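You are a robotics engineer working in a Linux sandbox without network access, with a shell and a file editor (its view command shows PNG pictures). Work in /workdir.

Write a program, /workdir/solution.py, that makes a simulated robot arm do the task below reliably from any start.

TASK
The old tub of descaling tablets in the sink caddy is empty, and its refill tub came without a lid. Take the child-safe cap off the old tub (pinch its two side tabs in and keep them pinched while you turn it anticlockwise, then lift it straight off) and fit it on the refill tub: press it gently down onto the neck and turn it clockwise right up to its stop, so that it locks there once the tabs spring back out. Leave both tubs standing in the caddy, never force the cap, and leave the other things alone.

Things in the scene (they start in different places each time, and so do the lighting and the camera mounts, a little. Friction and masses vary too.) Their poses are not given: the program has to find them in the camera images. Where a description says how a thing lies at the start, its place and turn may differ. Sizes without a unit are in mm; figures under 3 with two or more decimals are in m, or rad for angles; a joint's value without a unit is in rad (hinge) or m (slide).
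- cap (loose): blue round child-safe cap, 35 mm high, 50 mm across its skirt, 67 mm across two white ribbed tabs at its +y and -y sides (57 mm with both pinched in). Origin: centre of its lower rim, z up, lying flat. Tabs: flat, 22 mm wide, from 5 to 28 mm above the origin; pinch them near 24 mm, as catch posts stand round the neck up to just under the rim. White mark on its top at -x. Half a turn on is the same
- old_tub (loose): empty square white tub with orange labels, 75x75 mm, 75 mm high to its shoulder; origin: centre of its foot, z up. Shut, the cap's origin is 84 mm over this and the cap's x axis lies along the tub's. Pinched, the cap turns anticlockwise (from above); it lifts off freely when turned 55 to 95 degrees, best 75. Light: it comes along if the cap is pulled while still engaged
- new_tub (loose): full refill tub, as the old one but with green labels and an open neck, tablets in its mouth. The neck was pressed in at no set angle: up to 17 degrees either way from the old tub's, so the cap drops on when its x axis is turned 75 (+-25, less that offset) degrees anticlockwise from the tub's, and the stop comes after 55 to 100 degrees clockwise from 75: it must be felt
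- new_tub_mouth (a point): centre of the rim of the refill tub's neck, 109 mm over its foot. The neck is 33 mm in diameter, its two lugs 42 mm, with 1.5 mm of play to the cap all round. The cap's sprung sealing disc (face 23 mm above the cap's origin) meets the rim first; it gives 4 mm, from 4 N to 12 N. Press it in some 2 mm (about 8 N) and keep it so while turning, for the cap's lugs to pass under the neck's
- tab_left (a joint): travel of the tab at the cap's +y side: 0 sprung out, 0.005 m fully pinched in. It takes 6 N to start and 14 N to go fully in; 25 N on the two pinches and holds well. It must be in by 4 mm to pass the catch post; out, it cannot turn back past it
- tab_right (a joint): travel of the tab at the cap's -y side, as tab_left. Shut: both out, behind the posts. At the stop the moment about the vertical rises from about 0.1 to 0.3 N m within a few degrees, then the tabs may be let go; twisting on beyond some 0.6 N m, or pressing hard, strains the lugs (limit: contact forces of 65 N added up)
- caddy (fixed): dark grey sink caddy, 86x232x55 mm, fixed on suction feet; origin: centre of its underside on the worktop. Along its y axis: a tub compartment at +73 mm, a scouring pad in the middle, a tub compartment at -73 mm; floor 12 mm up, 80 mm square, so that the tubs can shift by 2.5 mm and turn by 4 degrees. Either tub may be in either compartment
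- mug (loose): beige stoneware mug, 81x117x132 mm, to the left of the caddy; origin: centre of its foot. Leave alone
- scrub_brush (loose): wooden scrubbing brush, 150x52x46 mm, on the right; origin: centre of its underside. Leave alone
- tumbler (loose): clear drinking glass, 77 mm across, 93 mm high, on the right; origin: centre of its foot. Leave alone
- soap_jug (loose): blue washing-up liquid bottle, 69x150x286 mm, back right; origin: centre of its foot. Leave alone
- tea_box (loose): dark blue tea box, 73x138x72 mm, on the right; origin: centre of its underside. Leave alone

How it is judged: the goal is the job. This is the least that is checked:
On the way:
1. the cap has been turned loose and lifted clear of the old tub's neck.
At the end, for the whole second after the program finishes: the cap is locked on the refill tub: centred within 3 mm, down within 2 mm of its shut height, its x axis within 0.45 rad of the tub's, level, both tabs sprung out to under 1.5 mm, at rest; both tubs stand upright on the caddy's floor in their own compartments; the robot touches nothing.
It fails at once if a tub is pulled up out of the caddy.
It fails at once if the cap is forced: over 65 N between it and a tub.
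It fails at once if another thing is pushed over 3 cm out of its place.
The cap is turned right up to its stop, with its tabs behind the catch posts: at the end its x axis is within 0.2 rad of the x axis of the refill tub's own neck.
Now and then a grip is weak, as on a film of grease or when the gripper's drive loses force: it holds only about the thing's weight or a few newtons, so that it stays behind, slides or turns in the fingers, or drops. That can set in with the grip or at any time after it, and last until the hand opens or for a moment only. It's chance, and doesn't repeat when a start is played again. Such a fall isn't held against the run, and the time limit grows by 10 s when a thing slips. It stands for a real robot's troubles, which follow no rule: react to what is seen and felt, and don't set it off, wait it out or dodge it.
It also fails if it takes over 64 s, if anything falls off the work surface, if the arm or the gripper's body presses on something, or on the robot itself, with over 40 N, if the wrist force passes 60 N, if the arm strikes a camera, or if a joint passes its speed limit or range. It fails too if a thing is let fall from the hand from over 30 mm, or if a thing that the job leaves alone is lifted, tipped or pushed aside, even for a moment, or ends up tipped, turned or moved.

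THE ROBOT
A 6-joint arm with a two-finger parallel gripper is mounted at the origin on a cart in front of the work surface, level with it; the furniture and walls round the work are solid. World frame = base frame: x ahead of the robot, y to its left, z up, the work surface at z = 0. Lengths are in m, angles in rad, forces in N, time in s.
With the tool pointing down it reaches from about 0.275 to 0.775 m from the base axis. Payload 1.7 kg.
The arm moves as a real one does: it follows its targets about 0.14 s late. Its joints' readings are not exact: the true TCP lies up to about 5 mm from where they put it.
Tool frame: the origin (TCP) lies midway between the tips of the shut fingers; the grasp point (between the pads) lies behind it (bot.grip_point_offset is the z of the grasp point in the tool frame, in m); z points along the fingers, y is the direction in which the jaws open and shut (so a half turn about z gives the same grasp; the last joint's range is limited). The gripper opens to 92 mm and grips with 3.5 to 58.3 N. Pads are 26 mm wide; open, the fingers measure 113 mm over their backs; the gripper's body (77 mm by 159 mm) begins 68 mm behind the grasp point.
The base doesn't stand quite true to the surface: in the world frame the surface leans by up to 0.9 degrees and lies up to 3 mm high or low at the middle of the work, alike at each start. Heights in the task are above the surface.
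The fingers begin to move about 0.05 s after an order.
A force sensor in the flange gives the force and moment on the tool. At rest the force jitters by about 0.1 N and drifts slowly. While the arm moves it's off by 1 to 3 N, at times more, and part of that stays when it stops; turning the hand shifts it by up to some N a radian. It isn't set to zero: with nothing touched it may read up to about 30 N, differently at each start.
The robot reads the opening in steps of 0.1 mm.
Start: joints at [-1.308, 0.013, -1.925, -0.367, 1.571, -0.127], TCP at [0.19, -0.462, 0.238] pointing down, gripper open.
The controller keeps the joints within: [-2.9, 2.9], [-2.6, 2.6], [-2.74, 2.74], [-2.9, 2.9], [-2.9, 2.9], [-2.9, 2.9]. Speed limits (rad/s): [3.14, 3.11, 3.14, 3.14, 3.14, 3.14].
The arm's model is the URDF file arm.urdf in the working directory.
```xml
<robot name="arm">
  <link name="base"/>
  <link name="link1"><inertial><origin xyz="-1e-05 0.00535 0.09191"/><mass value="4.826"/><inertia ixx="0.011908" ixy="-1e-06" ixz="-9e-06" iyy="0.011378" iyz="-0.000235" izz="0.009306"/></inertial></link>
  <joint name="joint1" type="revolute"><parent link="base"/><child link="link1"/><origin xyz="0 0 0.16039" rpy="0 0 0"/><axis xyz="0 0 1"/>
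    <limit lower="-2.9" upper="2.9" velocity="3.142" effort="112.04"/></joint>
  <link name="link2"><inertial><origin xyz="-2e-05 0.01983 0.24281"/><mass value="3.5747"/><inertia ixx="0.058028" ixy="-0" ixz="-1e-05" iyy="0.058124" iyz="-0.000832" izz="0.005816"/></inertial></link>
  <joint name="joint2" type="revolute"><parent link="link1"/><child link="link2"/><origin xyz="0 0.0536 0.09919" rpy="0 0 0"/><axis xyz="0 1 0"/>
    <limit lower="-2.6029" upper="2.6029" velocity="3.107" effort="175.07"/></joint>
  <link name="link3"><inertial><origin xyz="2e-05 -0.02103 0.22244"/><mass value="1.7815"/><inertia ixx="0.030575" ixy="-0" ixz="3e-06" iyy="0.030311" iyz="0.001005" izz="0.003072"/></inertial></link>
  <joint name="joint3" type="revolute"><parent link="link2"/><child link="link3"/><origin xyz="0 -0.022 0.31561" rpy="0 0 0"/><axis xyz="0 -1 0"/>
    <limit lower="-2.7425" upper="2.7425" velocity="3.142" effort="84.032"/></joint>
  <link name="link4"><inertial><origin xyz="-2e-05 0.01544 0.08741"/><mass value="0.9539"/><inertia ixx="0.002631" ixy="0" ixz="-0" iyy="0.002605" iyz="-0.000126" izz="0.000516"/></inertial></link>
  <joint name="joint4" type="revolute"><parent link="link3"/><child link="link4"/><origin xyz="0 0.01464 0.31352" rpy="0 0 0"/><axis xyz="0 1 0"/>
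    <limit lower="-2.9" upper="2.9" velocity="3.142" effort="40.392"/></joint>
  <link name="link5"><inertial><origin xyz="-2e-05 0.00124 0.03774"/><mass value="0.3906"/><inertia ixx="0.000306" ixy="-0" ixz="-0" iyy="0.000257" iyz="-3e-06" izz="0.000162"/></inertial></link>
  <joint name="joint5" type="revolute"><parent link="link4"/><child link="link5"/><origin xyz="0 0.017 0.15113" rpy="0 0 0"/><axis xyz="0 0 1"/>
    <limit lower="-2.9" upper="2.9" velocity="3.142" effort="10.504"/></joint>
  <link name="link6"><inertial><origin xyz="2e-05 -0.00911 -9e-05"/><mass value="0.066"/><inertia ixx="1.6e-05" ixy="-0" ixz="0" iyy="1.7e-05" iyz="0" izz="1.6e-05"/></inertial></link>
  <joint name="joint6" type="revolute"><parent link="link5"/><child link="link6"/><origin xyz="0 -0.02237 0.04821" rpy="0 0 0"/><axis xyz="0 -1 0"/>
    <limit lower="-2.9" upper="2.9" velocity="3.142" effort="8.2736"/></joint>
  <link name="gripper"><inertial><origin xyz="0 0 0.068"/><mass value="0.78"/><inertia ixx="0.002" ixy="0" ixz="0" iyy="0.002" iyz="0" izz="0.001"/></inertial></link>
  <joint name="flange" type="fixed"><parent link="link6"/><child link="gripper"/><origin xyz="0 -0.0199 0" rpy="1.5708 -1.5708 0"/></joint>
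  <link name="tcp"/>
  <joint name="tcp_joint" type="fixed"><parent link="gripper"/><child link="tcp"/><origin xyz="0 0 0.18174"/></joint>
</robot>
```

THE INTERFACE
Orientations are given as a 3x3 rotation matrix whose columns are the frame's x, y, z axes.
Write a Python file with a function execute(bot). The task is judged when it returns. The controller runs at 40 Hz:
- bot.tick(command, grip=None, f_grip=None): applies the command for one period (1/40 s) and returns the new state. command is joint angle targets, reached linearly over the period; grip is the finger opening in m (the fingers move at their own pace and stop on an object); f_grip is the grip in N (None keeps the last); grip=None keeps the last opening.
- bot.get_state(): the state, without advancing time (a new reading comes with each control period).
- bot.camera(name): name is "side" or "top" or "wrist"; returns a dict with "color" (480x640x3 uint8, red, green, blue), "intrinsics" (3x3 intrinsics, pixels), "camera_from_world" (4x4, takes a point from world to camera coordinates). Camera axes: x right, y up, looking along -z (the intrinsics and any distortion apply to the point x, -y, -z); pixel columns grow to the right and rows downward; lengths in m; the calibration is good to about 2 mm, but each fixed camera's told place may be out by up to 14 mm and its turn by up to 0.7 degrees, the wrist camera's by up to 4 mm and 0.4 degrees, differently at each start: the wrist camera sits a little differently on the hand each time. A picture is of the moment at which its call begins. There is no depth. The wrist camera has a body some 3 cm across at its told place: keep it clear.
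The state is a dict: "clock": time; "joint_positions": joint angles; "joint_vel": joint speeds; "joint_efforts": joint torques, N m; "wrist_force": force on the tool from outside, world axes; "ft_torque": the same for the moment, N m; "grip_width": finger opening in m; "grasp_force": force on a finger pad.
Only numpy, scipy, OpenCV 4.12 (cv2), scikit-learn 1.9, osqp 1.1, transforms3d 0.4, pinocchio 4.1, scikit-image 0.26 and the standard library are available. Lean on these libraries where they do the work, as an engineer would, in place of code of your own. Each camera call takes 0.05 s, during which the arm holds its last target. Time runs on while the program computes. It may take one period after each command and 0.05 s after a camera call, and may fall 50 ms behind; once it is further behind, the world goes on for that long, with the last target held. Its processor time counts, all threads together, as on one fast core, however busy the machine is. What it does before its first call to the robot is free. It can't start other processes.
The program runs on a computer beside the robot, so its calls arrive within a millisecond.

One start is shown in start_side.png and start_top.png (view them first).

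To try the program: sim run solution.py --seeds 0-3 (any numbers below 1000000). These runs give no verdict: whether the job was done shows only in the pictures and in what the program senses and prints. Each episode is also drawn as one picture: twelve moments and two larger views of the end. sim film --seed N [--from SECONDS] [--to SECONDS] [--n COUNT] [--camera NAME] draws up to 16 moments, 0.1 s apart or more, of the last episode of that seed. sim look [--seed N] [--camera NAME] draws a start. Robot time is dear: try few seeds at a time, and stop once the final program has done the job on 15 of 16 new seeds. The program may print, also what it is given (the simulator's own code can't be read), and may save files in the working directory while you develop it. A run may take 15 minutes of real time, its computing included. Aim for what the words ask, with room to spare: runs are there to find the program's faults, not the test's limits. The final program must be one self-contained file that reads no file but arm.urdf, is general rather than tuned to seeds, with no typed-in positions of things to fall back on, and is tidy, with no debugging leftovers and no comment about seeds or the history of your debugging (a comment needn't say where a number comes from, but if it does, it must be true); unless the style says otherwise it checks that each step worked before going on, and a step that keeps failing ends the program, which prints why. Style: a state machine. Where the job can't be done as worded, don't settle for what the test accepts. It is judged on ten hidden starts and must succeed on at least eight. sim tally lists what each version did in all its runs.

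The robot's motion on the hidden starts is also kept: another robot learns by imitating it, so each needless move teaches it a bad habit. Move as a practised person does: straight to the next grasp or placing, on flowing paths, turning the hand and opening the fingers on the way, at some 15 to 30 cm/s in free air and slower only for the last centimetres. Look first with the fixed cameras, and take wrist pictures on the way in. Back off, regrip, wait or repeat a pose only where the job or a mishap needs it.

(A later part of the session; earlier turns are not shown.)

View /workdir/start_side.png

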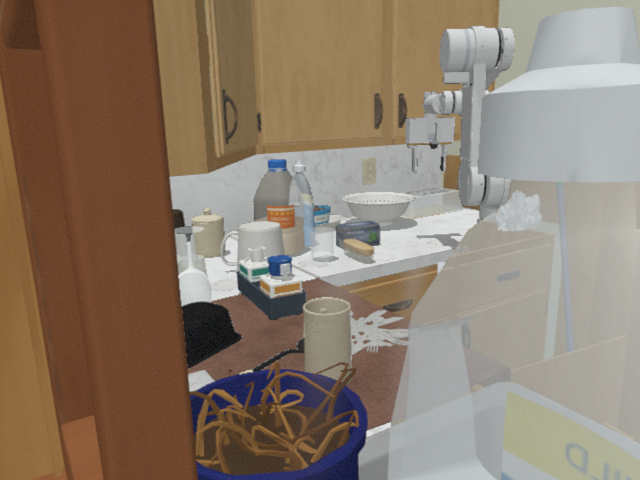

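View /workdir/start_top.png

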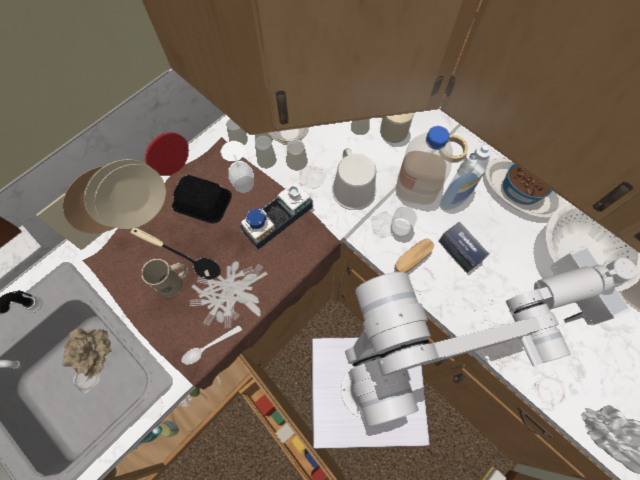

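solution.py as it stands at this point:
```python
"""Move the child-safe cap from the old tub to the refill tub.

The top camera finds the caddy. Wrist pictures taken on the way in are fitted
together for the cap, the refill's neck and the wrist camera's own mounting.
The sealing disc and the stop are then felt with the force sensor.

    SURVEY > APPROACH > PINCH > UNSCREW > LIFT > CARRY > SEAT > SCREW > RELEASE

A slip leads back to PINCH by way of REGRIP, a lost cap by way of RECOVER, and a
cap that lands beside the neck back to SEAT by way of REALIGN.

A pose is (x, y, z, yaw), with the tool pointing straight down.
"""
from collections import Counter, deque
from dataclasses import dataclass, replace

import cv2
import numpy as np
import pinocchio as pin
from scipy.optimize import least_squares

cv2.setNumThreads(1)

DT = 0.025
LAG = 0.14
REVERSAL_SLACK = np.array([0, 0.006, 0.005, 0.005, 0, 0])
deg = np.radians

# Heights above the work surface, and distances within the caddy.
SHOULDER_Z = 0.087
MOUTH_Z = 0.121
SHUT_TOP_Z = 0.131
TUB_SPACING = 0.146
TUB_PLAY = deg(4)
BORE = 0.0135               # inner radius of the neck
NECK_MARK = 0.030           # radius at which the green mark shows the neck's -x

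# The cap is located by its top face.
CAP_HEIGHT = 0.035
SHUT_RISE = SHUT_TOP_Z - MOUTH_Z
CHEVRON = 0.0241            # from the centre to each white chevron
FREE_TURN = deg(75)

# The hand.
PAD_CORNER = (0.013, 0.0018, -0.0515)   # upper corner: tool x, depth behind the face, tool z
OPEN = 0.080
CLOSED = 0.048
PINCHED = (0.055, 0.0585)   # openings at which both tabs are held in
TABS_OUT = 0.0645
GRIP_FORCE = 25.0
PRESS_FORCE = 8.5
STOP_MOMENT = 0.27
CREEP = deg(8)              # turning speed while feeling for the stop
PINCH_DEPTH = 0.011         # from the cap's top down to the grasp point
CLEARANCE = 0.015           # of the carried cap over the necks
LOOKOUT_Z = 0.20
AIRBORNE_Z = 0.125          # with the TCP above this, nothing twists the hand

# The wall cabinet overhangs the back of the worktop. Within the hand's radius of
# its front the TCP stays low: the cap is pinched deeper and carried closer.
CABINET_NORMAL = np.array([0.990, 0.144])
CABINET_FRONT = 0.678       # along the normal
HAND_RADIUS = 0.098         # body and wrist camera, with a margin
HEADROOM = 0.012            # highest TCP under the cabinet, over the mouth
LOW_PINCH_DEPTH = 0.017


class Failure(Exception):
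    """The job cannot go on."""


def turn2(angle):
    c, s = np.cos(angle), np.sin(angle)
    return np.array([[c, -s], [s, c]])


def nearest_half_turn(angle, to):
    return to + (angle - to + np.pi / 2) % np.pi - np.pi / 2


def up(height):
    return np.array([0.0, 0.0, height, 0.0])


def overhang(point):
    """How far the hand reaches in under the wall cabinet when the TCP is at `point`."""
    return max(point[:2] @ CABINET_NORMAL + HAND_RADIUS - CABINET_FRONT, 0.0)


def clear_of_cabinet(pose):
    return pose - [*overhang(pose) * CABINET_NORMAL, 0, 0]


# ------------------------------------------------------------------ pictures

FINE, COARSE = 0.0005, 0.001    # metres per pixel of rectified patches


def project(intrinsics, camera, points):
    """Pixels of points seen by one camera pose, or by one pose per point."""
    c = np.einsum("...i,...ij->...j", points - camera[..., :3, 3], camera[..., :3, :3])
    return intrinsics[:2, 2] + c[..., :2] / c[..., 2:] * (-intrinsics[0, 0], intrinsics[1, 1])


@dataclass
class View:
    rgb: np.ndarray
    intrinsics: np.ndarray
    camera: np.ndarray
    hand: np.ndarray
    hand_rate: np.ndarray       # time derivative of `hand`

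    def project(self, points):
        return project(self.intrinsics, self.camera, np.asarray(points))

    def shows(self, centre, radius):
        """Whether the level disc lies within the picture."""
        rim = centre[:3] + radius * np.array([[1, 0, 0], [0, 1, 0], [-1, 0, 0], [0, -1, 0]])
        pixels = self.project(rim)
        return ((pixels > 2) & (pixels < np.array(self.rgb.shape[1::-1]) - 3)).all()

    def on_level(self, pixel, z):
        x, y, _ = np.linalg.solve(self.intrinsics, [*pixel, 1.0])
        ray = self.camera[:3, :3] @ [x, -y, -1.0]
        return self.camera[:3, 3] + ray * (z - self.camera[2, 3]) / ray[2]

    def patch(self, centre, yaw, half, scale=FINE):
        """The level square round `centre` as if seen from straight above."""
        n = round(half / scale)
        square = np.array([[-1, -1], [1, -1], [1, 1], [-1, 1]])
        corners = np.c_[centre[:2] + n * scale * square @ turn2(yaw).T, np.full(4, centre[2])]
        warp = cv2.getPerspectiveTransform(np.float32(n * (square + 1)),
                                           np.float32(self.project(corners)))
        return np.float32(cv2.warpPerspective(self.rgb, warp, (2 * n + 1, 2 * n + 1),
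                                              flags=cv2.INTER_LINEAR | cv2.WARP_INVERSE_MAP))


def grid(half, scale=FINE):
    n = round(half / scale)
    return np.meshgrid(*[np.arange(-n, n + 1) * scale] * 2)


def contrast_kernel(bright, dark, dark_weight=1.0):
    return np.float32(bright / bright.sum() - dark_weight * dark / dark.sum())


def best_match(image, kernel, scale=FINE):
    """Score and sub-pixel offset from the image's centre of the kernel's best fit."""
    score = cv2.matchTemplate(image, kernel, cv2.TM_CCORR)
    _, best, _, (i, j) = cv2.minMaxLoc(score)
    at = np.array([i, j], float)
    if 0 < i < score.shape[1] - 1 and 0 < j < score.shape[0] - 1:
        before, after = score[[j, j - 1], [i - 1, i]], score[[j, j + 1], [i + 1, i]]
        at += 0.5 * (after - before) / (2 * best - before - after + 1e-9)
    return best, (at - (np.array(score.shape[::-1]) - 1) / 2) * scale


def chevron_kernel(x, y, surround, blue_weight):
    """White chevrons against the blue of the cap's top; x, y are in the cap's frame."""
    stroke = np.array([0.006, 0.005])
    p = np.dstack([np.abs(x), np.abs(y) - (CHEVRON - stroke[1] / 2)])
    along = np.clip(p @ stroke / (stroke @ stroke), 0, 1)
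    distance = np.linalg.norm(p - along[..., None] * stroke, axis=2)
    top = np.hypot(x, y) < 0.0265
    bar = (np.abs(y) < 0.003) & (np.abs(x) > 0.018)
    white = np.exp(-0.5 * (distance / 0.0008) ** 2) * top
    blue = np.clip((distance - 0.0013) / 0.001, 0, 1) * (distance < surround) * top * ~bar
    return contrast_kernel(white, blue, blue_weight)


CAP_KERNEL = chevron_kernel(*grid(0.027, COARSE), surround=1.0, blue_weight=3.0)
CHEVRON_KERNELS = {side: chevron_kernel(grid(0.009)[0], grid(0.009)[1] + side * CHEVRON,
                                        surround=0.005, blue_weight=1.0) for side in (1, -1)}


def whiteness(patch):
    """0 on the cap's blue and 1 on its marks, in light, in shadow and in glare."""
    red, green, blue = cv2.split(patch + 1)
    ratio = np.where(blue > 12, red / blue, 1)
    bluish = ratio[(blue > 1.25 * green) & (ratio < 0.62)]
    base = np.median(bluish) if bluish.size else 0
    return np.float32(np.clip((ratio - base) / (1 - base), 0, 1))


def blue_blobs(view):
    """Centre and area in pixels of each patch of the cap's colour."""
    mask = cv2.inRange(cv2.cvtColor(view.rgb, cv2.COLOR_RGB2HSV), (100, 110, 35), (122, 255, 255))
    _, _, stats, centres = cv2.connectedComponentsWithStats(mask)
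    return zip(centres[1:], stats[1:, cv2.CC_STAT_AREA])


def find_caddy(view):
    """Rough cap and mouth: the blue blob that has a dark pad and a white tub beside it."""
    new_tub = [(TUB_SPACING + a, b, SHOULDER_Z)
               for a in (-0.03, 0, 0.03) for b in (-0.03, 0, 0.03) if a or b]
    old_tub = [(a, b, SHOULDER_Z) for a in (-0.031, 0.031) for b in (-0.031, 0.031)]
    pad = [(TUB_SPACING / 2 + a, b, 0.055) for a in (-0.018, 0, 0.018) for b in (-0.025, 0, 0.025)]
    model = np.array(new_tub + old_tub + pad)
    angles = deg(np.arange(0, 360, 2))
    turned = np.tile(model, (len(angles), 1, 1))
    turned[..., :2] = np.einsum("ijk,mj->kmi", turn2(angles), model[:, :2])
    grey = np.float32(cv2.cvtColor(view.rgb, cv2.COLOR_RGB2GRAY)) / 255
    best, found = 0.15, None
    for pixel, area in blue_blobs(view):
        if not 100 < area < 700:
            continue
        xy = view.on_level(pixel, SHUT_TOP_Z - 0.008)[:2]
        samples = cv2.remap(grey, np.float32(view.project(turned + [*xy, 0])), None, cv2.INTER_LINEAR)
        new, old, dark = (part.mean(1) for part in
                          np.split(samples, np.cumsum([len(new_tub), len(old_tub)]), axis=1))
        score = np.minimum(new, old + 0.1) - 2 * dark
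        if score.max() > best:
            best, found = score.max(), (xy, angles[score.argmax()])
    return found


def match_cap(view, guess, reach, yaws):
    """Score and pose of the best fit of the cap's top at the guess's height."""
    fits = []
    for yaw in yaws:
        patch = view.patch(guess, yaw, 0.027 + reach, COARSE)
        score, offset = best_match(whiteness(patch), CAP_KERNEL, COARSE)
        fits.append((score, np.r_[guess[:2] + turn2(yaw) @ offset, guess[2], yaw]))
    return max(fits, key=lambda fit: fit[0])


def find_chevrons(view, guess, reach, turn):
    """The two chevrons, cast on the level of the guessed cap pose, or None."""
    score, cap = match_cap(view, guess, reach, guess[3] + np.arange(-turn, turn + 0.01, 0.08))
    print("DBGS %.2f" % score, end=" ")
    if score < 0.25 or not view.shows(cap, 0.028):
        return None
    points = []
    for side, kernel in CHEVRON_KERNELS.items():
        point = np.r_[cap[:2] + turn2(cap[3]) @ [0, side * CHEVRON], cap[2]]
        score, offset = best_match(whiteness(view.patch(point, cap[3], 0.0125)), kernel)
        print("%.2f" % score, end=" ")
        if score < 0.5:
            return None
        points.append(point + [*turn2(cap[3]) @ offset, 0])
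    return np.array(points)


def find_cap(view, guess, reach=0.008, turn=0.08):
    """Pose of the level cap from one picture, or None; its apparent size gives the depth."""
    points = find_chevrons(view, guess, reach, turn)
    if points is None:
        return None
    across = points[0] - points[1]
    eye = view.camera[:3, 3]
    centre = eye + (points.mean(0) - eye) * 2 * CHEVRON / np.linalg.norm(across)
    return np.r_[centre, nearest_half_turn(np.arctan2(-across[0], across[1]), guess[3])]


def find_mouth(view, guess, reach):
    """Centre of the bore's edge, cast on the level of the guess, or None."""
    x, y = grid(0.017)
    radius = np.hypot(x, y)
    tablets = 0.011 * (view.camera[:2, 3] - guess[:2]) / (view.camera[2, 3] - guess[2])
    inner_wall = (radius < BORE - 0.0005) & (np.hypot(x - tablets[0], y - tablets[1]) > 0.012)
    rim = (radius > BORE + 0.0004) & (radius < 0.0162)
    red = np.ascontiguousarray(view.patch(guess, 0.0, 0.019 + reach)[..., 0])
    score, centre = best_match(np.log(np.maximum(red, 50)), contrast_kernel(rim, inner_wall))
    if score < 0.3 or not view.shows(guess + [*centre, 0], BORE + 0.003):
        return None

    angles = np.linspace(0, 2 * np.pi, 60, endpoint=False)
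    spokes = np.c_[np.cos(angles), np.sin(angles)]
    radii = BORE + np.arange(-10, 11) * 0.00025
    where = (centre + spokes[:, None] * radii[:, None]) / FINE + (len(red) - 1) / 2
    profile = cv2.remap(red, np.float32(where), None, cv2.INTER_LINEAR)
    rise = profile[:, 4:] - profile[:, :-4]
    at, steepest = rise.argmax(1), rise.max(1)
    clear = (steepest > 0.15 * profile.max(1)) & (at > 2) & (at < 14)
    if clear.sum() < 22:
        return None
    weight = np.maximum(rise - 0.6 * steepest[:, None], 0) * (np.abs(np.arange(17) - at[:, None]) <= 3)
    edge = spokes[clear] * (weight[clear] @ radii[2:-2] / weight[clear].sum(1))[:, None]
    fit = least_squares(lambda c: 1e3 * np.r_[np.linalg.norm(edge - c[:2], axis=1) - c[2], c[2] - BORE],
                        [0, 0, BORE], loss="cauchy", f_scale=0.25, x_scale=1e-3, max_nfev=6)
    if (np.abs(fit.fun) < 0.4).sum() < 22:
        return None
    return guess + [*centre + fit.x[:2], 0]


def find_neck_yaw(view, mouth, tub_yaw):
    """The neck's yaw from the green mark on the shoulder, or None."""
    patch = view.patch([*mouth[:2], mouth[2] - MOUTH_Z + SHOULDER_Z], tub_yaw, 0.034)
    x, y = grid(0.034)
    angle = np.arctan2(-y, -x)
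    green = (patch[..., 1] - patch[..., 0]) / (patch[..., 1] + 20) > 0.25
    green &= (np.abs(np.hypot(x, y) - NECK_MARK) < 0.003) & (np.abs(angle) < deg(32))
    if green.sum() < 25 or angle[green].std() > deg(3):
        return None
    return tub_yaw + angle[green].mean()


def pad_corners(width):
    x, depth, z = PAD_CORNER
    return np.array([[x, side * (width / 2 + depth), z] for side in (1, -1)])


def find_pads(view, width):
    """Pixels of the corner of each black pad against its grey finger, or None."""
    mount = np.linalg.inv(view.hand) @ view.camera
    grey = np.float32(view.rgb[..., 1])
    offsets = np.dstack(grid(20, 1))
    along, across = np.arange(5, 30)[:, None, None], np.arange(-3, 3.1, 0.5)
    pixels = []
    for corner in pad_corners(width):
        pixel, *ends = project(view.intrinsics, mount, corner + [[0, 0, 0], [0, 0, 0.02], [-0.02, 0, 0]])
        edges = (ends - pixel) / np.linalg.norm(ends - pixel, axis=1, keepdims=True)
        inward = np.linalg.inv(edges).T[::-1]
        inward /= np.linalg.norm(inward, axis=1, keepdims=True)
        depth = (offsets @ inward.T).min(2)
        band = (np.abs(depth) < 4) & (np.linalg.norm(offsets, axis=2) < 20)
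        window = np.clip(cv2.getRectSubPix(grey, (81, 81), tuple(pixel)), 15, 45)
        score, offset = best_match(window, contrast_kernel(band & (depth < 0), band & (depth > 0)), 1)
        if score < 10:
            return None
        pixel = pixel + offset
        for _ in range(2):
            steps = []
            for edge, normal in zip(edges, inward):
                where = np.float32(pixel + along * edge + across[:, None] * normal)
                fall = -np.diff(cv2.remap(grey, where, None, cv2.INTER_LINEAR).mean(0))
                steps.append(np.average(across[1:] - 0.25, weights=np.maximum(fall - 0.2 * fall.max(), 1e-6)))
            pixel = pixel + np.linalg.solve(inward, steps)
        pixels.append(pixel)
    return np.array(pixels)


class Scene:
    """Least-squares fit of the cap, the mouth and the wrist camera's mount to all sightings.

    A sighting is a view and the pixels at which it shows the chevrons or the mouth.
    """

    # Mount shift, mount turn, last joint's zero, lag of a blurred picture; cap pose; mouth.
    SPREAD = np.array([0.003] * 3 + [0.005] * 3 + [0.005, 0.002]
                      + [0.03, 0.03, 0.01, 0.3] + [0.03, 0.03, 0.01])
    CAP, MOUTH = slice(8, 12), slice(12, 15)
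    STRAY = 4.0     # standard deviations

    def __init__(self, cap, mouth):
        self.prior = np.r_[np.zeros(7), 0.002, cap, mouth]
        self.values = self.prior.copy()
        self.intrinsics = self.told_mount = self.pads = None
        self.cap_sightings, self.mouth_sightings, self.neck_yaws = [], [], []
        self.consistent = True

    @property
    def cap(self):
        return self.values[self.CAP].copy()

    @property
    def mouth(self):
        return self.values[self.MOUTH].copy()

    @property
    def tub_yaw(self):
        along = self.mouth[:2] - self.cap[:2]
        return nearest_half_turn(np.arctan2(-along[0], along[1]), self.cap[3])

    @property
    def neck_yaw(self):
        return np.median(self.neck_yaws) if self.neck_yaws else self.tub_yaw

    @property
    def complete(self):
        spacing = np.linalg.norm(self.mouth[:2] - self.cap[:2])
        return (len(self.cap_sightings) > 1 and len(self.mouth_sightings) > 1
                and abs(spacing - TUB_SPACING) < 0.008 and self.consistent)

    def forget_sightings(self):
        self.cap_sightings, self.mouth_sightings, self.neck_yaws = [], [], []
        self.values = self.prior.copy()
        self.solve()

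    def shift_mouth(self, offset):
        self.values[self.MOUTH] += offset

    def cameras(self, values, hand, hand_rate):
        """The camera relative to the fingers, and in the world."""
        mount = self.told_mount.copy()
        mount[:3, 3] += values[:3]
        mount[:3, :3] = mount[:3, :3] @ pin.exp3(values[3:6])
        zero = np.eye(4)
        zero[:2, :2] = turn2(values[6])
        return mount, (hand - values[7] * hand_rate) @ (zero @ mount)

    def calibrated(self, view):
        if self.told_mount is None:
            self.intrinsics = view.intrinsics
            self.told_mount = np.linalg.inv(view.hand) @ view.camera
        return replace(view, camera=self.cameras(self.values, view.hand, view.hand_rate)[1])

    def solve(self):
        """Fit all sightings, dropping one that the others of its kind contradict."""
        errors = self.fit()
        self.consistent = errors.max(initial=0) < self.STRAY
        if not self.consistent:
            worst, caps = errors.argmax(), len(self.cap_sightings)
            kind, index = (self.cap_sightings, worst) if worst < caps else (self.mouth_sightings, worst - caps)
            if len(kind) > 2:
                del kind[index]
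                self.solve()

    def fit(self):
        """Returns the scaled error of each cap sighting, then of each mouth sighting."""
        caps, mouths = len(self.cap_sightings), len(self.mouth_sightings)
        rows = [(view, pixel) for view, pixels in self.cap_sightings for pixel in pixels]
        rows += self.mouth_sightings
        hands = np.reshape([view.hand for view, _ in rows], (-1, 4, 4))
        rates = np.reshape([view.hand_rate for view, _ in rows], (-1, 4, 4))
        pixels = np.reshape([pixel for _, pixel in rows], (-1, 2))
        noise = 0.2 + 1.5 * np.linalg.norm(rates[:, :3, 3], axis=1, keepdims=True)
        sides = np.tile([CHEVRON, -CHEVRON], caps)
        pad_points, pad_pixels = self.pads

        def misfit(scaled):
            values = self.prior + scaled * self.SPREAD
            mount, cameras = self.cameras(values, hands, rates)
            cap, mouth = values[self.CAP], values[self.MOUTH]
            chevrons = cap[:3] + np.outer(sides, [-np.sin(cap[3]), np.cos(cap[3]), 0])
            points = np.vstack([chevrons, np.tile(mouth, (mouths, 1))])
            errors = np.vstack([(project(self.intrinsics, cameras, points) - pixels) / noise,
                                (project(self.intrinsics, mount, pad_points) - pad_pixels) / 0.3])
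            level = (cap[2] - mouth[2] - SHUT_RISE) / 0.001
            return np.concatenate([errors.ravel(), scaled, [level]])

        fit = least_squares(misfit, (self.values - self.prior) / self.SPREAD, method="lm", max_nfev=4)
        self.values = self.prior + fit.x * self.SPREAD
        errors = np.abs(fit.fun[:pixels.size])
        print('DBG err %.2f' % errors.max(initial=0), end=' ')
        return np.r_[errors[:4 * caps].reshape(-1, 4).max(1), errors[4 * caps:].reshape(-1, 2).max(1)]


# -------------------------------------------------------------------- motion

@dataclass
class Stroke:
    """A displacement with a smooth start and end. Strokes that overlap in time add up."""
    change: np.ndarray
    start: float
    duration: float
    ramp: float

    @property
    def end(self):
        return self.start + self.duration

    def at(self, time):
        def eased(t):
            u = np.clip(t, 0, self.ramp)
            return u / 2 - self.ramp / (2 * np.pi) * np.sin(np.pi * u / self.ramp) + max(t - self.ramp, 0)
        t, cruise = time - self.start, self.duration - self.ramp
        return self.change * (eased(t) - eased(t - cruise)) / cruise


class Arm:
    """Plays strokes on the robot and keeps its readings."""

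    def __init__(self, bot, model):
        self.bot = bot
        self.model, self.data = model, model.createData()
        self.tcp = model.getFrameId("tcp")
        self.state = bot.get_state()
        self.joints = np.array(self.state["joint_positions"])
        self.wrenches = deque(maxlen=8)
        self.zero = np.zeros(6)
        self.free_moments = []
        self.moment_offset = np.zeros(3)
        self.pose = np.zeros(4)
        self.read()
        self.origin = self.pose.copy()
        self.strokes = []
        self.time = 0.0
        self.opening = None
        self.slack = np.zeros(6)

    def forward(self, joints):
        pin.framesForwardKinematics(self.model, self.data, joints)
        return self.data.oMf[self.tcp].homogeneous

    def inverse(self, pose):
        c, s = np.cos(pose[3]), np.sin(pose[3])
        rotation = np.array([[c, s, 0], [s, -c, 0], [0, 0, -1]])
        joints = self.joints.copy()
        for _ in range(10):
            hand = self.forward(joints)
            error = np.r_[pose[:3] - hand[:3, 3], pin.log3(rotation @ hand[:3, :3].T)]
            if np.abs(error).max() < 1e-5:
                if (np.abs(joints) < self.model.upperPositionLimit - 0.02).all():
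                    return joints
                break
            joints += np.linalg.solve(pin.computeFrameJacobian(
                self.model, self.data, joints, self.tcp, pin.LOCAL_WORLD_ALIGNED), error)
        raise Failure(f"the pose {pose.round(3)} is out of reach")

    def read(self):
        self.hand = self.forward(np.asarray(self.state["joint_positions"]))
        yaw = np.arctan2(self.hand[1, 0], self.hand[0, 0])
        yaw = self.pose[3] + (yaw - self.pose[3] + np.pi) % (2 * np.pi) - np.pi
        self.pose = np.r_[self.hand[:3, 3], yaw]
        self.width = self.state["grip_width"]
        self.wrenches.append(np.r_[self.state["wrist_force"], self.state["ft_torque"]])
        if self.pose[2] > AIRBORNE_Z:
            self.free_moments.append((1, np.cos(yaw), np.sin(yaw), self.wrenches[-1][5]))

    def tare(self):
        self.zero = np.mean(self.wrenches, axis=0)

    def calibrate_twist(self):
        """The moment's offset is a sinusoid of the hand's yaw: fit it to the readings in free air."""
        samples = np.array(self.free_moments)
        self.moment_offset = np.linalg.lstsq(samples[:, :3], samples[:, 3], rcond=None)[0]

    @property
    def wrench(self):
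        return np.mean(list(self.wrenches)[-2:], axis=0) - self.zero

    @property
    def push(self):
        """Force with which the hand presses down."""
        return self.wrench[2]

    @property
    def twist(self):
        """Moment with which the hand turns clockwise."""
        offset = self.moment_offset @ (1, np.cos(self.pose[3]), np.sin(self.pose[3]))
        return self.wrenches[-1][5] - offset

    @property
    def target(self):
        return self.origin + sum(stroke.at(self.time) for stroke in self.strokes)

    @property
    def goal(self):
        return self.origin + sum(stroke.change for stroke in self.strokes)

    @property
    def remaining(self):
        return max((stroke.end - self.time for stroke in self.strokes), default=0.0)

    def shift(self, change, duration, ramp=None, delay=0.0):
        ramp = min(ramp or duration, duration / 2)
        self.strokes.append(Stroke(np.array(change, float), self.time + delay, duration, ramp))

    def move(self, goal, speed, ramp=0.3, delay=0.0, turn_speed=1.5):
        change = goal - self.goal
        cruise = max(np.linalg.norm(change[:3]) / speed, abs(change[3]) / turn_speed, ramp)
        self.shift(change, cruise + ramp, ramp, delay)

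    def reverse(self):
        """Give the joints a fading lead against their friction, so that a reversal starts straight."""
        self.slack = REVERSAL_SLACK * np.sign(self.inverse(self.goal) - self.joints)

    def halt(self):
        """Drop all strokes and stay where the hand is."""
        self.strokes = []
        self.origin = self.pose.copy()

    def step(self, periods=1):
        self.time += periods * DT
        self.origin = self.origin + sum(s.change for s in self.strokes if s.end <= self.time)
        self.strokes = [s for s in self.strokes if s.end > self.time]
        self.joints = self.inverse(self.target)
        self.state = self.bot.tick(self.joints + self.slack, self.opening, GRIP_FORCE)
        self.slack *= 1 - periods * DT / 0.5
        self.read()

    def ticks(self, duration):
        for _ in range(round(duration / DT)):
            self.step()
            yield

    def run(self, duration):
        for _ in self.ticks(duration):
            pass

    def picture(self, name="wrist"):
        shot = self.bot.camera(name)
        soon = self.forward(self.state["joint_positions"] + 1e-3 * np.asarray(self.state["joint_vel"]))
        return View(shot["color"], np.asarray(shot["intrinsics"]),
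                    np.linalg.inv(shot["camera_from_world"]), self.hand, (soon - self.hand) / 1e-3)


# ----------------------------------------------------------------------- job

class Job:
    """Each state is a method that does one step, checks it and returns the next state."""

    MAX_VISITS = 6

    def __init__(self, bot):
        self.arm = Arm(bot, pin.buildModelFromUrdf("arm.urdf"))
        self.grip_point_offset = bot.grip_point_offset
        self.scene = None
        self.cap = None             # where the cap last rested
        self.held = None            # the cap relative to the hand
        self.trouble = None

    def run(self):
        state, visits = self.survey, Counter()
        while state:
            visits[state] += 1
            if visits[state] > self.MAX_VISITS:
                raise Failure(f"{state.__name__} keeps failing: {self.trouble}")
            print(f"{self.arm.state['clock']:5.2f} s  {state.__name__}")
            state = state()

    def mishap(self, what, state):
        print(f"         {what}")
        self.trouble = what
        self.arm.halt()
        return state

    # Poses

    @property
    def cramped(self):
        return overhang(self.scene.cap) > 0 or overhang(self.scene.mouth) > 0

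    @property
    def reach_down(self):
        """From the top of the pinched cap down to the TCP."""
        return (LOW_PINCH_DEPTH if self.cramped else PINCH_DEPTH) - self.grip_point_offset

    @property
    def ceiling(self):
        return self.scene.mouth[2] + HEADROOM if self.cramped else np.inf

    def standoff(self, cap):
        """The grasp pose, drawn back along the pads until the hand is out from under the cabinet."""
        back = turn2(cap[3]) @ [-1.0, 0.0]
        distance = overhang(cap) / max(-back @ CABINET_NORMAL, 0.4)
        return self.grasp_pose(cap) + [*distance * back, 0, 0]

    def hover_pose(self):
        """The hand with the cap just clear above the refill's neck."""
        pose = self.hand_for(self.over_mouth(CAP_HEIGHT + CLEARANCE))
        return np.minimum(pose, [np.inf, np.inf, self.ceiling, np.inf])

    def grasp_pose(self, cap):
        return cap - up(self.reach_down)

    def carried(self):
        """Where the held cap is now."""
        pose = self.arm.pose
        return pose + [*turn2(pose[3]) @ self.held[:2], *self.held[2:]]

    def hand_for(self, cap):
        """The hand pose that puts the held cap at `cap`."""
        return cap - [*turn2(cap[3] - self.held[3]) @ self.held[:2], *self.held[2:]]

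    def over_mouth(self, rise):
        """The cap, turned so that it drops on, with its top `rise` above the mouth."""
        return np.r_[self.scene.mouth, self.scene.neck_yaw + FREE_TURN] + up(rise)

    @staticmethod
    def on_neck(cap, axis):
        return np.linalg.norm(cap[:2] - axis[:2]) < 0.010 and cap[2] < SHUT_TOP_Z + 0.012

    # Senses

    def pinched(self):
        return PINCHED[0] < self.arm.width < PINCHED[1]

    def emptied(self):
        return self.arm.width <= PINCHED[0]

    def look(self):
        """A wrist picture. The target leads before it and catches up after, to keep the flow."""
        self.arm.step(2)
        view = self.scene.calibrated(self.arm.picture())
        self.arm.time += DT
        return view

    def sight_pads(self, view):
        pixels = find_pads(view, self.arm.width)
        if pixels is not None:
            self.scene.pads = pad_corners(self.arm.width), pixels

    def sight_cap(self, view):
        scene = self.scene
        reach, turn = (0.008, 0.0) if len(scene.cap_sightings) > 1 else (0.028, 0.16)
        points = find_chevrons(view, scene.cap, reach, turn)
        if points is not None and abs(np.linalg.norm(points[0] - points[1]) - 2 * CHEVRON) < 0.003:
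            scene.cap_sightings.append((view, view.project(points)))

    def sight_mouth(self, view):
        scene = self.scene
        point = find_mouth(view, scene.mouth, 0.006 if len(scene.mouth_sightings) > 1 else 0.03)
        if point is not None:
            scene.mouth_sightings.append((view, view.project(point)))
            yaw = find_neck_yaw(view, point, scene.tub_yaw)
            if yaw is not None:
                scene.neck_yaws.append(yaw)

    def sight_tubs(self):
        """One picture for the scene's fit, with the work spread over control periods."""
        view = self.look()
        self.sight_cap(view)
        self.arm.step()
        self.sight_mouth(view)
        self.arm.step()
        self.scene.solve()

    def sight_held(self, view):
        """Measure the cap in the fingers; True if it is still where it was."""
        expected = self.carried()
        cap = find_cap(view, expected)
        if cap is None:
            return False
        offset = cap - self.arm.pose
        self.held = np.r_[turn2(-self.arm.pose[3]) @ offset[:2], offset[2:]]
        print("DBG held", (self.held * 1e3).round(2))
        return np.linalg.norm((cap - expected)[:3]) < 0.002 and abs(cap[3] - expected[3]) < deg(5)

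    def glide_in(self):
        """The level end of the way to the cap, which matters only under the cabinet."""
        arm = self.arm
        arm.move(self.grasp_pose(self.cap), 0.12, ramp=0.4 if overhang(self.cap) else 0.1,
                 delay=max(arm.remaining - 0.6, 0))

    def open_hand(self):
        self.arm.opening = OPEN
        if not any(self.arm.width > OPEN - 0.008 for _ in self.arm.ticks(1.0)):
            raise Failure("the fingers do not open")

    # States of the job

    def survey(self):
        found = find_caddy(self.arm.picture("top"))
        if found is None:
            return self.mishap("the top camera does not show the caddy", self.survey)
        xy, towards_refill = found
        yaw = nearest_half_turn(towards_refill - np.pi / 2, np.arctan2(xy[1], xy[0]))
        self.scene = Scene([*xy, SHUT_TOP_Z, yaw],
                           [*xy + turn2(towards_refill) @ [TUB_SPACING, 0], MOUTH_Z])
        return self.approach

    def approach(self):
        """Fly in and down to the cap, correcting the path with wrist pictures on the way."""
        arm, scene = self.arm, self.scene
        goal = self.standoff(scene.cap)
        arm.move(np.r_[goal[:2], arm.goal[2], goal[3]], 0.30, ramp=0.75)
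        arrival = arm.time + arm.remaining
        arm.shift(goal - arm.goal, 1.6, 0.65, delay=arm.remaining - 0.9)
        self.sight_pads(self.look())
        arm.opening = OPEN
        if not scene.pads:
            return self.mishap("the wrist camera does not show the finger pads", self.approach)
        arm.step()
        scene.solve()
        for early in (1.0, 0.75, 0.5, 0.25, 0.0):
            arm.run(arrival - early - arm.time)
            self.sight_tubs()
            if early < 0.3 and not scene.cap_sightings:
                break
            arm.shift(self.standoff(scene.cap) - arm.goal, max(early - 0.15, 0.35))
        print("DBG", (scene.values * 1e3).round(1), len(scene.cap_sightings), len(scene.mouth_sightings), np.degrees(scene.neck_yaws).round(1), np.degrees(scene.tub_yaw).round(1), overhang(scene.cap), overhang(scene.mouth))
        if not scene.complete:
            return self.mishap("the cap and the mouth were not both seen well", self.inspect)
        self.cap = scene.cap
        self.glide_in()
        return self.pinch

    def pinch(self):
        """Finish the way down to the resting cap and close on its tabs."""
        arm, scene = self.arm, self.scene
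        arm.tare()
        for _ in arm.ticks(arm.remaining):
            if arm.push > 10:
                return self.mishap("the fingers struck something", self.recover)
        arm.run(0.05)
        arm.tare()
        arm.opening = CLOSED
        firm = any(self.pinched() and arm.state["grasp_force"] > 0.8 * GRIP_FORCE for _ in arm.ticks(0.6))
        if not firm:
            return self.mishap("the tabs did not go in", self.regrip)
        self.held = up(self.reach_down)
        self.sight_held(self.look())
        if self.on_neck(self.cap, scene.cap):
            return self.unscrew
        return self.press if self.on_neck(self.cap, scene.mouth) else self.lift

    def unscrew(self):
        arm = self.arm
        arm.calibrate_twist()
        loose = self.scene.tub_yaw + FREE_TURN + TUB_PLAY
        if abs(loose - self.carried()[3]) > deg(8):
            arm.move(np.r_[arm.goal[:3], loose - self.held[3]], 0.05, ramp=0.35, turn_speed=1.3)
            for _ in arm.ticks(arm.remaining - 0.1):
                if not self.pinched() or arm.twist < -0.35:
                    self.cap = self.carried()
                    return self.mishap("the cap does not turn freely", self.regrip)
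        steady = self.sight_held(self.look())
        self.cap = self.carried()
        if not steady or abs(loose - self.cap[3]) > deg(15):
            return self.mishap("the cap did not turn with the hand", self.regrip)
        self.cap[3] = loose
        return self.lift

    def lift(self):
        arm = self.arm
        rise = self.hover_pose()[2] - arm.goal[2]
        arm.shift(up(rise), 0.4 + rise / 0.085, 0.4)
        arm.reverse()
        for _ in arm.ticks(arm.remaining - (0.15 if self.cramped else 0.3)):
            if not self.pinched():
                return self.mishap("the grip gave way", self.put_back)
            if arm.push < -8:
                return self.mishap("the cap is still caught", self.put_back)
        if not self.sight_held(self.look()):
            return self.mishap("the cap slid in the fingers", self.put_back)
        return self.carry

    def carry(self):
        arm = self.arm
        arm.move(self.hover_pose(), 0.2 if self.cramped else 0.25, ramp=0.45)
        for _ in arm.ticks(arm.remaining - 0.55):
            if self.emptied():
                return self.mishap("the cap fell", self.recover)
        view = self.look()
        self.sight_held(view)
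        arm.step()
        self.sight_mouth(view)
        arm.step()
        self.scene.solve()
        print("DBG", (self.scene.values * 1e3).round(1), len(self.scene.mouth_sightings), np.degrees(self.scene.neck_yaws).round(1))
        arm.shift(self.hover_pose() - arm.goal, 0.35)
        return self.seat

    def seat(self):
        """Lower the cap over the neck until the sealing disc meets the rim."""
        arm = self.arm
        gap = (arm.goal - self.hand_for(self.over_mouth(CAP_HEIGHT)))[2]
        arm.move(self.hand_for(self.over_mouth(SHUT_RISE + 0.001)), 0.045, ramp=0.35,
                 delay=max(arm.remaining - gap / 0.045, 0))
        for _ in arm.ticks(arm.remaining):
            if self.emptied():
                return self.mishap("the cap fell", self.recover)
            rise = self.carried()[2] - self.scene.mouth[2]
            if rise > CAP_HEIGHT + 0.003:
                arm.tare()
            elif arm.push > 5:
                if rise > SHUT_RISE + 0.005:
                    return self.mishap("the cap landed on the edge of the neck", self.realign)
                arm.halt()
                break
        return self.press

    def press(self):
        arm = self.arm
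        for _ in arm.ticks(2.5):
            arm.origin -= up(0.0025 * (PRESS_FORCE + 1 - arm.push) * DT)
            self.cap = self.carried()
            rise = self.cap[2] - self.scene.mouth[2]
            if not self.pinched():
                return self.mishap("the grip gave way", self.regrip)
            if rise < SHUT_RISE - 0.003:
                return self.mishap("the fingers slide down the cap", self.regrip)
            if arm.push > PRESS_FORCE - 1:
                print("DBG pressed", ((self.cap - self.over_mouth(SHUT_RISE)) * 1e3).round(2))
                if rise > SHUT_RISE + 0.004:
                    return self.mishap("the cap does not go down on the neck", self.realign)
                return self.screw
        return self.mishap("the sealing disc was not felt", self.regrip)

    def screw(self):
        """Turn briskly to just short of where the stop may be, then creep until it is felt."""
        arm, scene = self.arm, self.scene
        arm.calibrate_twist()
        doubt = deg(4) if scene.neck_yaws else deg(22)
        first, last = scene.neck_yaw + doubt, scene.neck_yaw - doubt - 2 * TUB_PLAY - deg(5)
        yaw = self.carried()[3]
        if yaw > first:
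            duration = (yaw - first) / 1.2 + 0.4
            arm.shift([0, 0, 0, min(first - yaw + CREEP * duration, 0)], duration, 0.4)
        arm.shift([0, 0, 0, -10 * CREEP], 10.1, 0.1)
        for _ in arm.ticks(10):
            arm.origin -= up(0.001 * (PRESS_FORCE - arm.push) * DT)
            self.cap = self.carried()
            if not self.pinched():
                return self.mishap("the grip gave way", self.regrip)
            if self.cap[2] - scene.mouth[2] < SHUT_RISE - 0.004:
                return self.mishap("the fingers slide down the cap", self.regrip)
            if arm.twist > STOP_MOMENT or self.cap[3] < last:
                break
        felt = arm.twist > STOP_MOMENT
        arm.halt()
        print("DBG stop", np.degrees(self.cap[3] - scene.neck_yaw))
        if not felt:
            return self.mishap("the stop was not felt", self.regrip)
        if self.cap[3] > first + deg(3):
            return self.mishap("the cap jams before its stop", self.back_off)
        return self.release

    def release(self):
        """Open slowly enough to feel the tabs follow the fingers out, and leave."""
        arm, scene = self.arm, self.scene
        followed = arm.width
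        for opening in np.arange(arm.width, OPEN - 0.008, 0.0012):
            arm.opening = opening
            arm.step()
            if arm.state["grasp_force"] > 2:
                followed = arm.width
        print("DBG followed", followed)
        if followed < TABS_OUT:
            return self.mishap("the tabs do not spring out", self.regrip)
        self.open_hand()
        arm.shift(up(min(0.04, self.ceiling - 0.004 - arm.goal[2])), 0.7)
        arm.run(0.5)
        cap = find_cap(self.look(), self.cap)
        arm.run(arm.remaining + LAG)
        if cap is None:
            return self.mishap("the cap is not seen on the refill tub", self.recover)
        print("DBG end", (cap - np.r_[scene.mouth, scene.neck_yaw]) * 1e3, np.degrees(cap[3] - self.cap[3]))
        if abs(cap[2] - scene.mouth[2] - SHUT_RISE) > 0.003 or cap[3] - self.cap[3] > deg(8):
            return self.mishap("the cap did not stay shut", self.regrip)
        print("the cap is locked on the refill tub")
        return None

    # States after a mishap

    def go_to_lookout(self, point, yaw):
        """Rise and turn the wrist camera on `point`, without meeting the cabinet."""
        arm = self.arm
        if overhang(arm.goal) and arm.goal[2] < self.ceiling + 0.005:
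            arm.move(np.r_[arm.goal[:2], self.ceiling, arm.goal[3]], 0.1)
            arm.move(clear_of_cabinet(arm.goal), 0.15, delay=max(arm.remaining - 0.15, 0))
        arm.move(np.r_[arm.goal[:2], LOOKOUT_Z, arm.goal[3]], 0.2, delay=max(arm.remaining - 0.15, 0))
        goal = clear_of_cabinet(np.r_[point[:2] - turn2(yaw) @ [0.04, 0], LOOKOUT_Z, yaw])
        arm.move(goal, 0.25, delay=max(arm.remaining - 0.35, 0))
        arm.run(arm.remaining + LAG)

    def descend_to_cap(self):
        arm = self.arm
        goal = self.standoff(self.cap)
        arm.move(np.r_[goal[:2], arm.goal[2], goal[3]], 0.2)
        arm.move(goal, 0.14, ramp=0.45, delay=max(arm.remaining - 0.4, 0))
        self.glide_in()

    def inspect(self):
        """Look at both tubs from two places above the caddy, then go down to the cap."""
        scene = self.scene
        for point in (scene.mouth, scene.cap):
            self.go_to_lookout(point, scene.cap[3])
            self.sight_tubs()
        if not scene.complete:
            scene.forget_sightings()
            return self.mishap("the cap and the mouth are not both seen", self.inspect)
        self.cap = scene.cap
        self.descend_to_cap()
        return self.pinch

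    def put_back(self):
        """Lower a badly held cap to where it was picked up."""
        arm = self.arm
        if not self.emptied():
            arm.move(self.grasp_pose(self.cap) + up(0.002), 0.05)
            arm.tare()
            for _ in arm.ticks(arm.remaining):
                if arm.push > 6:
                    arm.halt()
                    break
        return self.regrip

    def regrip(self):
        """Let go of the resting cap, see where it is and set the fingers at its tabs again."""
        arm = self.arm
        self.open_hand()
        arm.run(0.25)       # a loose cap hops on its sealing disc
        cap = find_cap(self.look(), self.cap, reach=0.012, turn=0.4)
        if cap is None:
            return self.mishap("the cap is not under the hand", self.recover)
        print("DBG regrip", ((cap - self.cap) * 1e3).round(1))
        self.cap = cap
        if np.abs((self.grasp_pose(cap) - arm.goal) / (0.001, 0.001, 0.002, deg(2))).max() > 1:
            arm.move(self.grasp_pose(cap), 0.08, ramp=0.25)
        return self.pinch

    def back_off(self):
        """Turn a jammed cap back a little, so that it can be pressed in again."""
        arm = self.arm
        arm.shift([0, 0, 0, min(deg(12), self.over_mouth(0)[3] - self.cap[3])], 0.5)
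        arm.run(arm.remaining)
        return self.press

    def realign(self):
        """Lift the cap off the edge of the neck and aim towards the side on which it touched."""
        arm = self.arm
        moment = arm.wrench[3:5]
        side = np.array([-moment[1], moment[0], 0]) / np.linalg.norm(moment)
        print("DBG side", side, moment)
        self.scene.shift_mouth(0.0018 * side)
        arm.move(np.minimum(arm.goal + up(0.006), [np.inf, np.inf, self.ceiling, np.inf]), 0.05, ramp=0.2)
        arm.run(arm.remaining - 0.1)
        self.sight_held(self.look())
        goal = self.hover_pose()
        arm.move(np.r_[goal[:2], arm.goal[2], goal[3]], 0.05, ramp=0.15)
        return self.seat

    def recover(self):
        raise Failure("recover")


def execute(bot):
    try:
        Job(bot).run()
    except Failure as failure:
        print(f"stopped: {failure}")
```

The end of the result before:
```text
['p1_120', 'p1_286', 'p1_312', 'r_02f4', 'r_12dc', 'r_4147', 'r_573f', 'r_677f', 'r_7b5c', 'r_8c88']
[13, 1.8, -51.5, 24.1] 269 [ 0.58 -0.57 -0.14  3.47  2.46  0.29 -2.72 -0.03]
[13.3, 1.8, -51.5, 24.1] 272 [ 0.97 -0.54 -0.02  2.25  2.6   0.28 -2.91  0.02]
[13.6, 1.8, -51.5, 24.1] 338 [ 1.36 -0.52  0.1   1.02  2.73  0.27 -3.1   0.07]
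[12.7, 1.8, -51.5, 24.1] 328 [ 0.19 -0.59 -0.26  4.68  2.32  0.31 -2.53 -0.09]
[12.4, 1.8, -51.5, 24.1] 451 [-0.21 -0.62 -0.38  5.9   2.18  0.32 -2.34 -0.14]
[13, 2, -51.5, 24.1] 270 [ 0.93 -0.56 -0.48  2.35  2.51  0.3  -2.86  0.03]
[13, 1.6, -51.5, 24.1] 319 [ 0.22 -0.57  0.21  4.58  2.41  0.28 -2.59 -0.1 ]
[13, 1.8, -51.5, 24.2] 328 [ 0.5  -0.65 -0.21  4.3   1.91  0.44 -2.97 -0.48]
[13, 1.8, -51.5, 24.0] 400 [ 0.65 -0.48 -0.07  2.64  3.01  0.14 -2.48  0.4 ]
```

```bash
cd /workdir; python - <<'E'
s=open('solution.py').read()
s=s.replace("PAD_CORNER = (0.013, 0.0018,","PAD_CORNER = (0.013, 0.002,")
s=s.replace('''        self.sight_held(self.look())
        if self.on_neck(self.cap, scene.cap):''','''        if not self.sight_held(self.look(), tolerance=0.003):
            return self.mishap("the cap sits badly in the fingers", self.regrip)
        if self.on_neck(self.cap, scene.cap):''')
s=s.replace("def sight_held(self, view):","def sight_held(self, view, tolerance=0.002):").replace("[:3]) < 0.002 and abs(cap[3] - expected[3]) < deg(5)","[:3]) < tolerance and abs(cap[3] - expected[3]) < deg(10)")
open('solution.py','w').write(s)
E
cat > dev/go.sh <<'E'
cd /workdir; cat solution.py $2 dev/rec.py > dev/recorded.py; sim run dev/recorded.py --seeds $1 | sed -E 's/DBGS [-0-9.]+ ([0-9.]+ ){0,2}//g; s/DBG err /e/g' | grep -v 'DBG held'
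E
for s in 9 14 42 135; do sh dev/go.sh $s; done
```

```text
seed 9: ran (14.15 s)
  peaks (forces smoothed over 0.04 s; joint_speed as a share of its limit): {'wrist_N': 12.98, 'joint_speed': 0.41}
  printed:
     0.00 s  survey
     0.00 s  approach
    e0.00 e0.07 e0.37 e0.48 e0.94 e0.99 DBG [  1.3  -1.8   0.7  -5.2   2.6   2.   -1.4   4.  452.1 246.  131.  939.9 568.8 155.9 121.2] 5 4 [57.7 58.6 60.4 60.6] 52.3 0.0 0.005540826288377487
     3.48 s  pinch
     4.33 s  unscrew
     5.70 s  lift
     6.38 s  carry
    e0.99 DBG [  1.3  -1.8   0.7  -5.2   2.6   2.   -1.4   4.  452.1 246.  131.  939.9 568.8 155.9 121.2] 4 [57.7 58.6 60.4 60.6]
     7.20 s  seat
     8.47 s  press
    DBG pressed [0.68 0.51 2.09 0.61]
     8.88 s  screw
    DBG stop -4.506651348344922
    11.57 s  release
    DBG followed 0.067067
    DBG end [  2.32026108   1.56265587  11.58404532 -41.78341159] 2.112638210428978
    the cap is locked on the refill tub
    gaps []
    dev/r_8c88.pkl
    Mz range -0.05 0.28
    highest TCP under cabinet [0.1343, 0.0]
seed 9 drawn, picture: /workdir/pics/film_19_9.png
1 run
seed 14: ran (14.67 s)
  peaks (forces smoothed over 0.04 s; joint_speed as a share of its limit): {'wrist_N': 8.9, 'joint_speed': 0.41}
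  printed:
     0.00 s  survey
     0.00 s  approach
    e0.00 e0.05 e0.19 e0.29 e0.34 e0.35 DBG [  2.1  -1.5  -0.2   1.4   0.8   3.   -2.1   0.4 496.7 369.8 131.8 739.  593.9 261.  121.7] 5 4 [47.  47.6 47.8] 41.8 0.0 0.04553133952185151
     3.92 s  pinch
     4.78 s  unscrew
     6.15 s  lift
     6.83 s  carry
    e0.35 DBG [  2.1  -1.5  -0.2   1.4   0.8   3.   -2.1   0.4 496.7 369.8 131.8 739.  593.9 261.  121.7] 4 [47.  47.6 47.8]
     7.62 s  seat
     8.95 s  press
    DBG pressed [ 0.89  0.24  0.9  -0.03]
     9.25 s  screw
    DBG stop -5.71383381623843
    12.10 s  release
    DBG followed 0.067067
    DBG end [  1.59495334   0.67080642  11.13210342 -82.89195126] 0.9644748535809531
    the cap is locked on the refill tub
    gaps []
    dev/r_5f31.pkl
    Mz range -0.05 0.27
    highest TCP under cabinet [0.136, 0.136]
seed 14 drawn, picture: /workdir/pics/film_20_14.png
1 run
seed 42: ran (14.17 s)
  peaks (forces smoothed over 0.04 s; joint_speed as a share of its limit): {'wrist_N': 11.08, 'joint_speed': 0.41}
  printed:
     0.00 s  survey
     0.00 s  approach
    e0.00 e0.00 e0.00 e0.02 e0.69 e0.65 DBG [  1.    1.5  -0.4   0.7   3.3  -2.1  -4.    0.  583.6 275.4 132.1 676.7 493.2 390.5 121.7] 3 3 [22.  22.4 22.7] 38.1 0.03744339052056411 0.0
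     3.52 s  pinch
     4.60 s  unscrew
     5.97 s  lift
     6.65 s  carry
    e0.73 DBG [  1.1   1.6  -0.4  -0.3   3.8  -2.2  -4.3   0.5 583.5 275.3 131.8 676.6 492.8 390.7 121.3] 4 [22.  22.4 22.7]
     7.45 s  seat
     8.75 s  press
    DBG pressed [0.81 0.5  0.86 0.02]
     9.05 s  screw
    DBG stop -3.4153405430169848
    11.60 s  release
    DBG followed 0.067067
    DBG end [  1.46270612   0.5132303   10.90661621 -46.90780779] 0.7277211306021008
    the cap is locked on the refill tub
    gaps []
    dev/r_8ca1.pkl
    Mz range -0.04 0.28
    highest TCP under cabinet [0.1355, 0.1355]
seed 42 drawn, picture: /workdir/pics/film_21_42.png
1 run
seed 135: ran (19.35 s)
  peaks (forces smoothed over 0.04 s; joint_speed as a share of its limit): {'wrist_N': 9.01, 'joint_speed': 0.41}
  printed:
     0.00 s  survey
     0.00 s  approach
    e0.00 e0.00 e0.01 e0.38 e0.44 e0.65 DBG [   1.5    0.7   -4.4    0.7    0.1   -1.7   -2.6    0.2  448.7  278.9  130.6 1234.2  586.5  232.2  120.6] 4 1 [] 71.3 0.0 0.03402783788849584
             the cap and the mouth were not both seen well
     3.52 s  inspect
    e0.43 e0.55  6.25 s  pinch
     7.88 s  unscrew
     9.28 s  lift
     9.95 s  carry
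    e0.55 DBG [   1.1    0.7   -4.7    4.4    0.4   -1.4   -5.8   -0.4  448.8  279.7  131.5 1237.9  586.2  233.9  121.6] 2 []
    10.75 s  seat
    12.05 s  press
    DBG pressed [ 0.89  0.22  0.98 -0.04]
    12.35 s  screw
    DBG stop -2.40067721379837
    16.77 s  release
    DBG followed 0.067067
    DBG end [  0.8925863    0.42630094  10.86852288 -18.31432895] 1.3513434604488097
    the cap is locked on the refill tub
    gaps []
    dev/r_1c13.pkl
    Mz range -0.04 0.34
    highest TCP under cabinet [0.1355, 0.1355]
seed 135 drawn, picture: /workdir/pics/film_22_135.png
1 run
```

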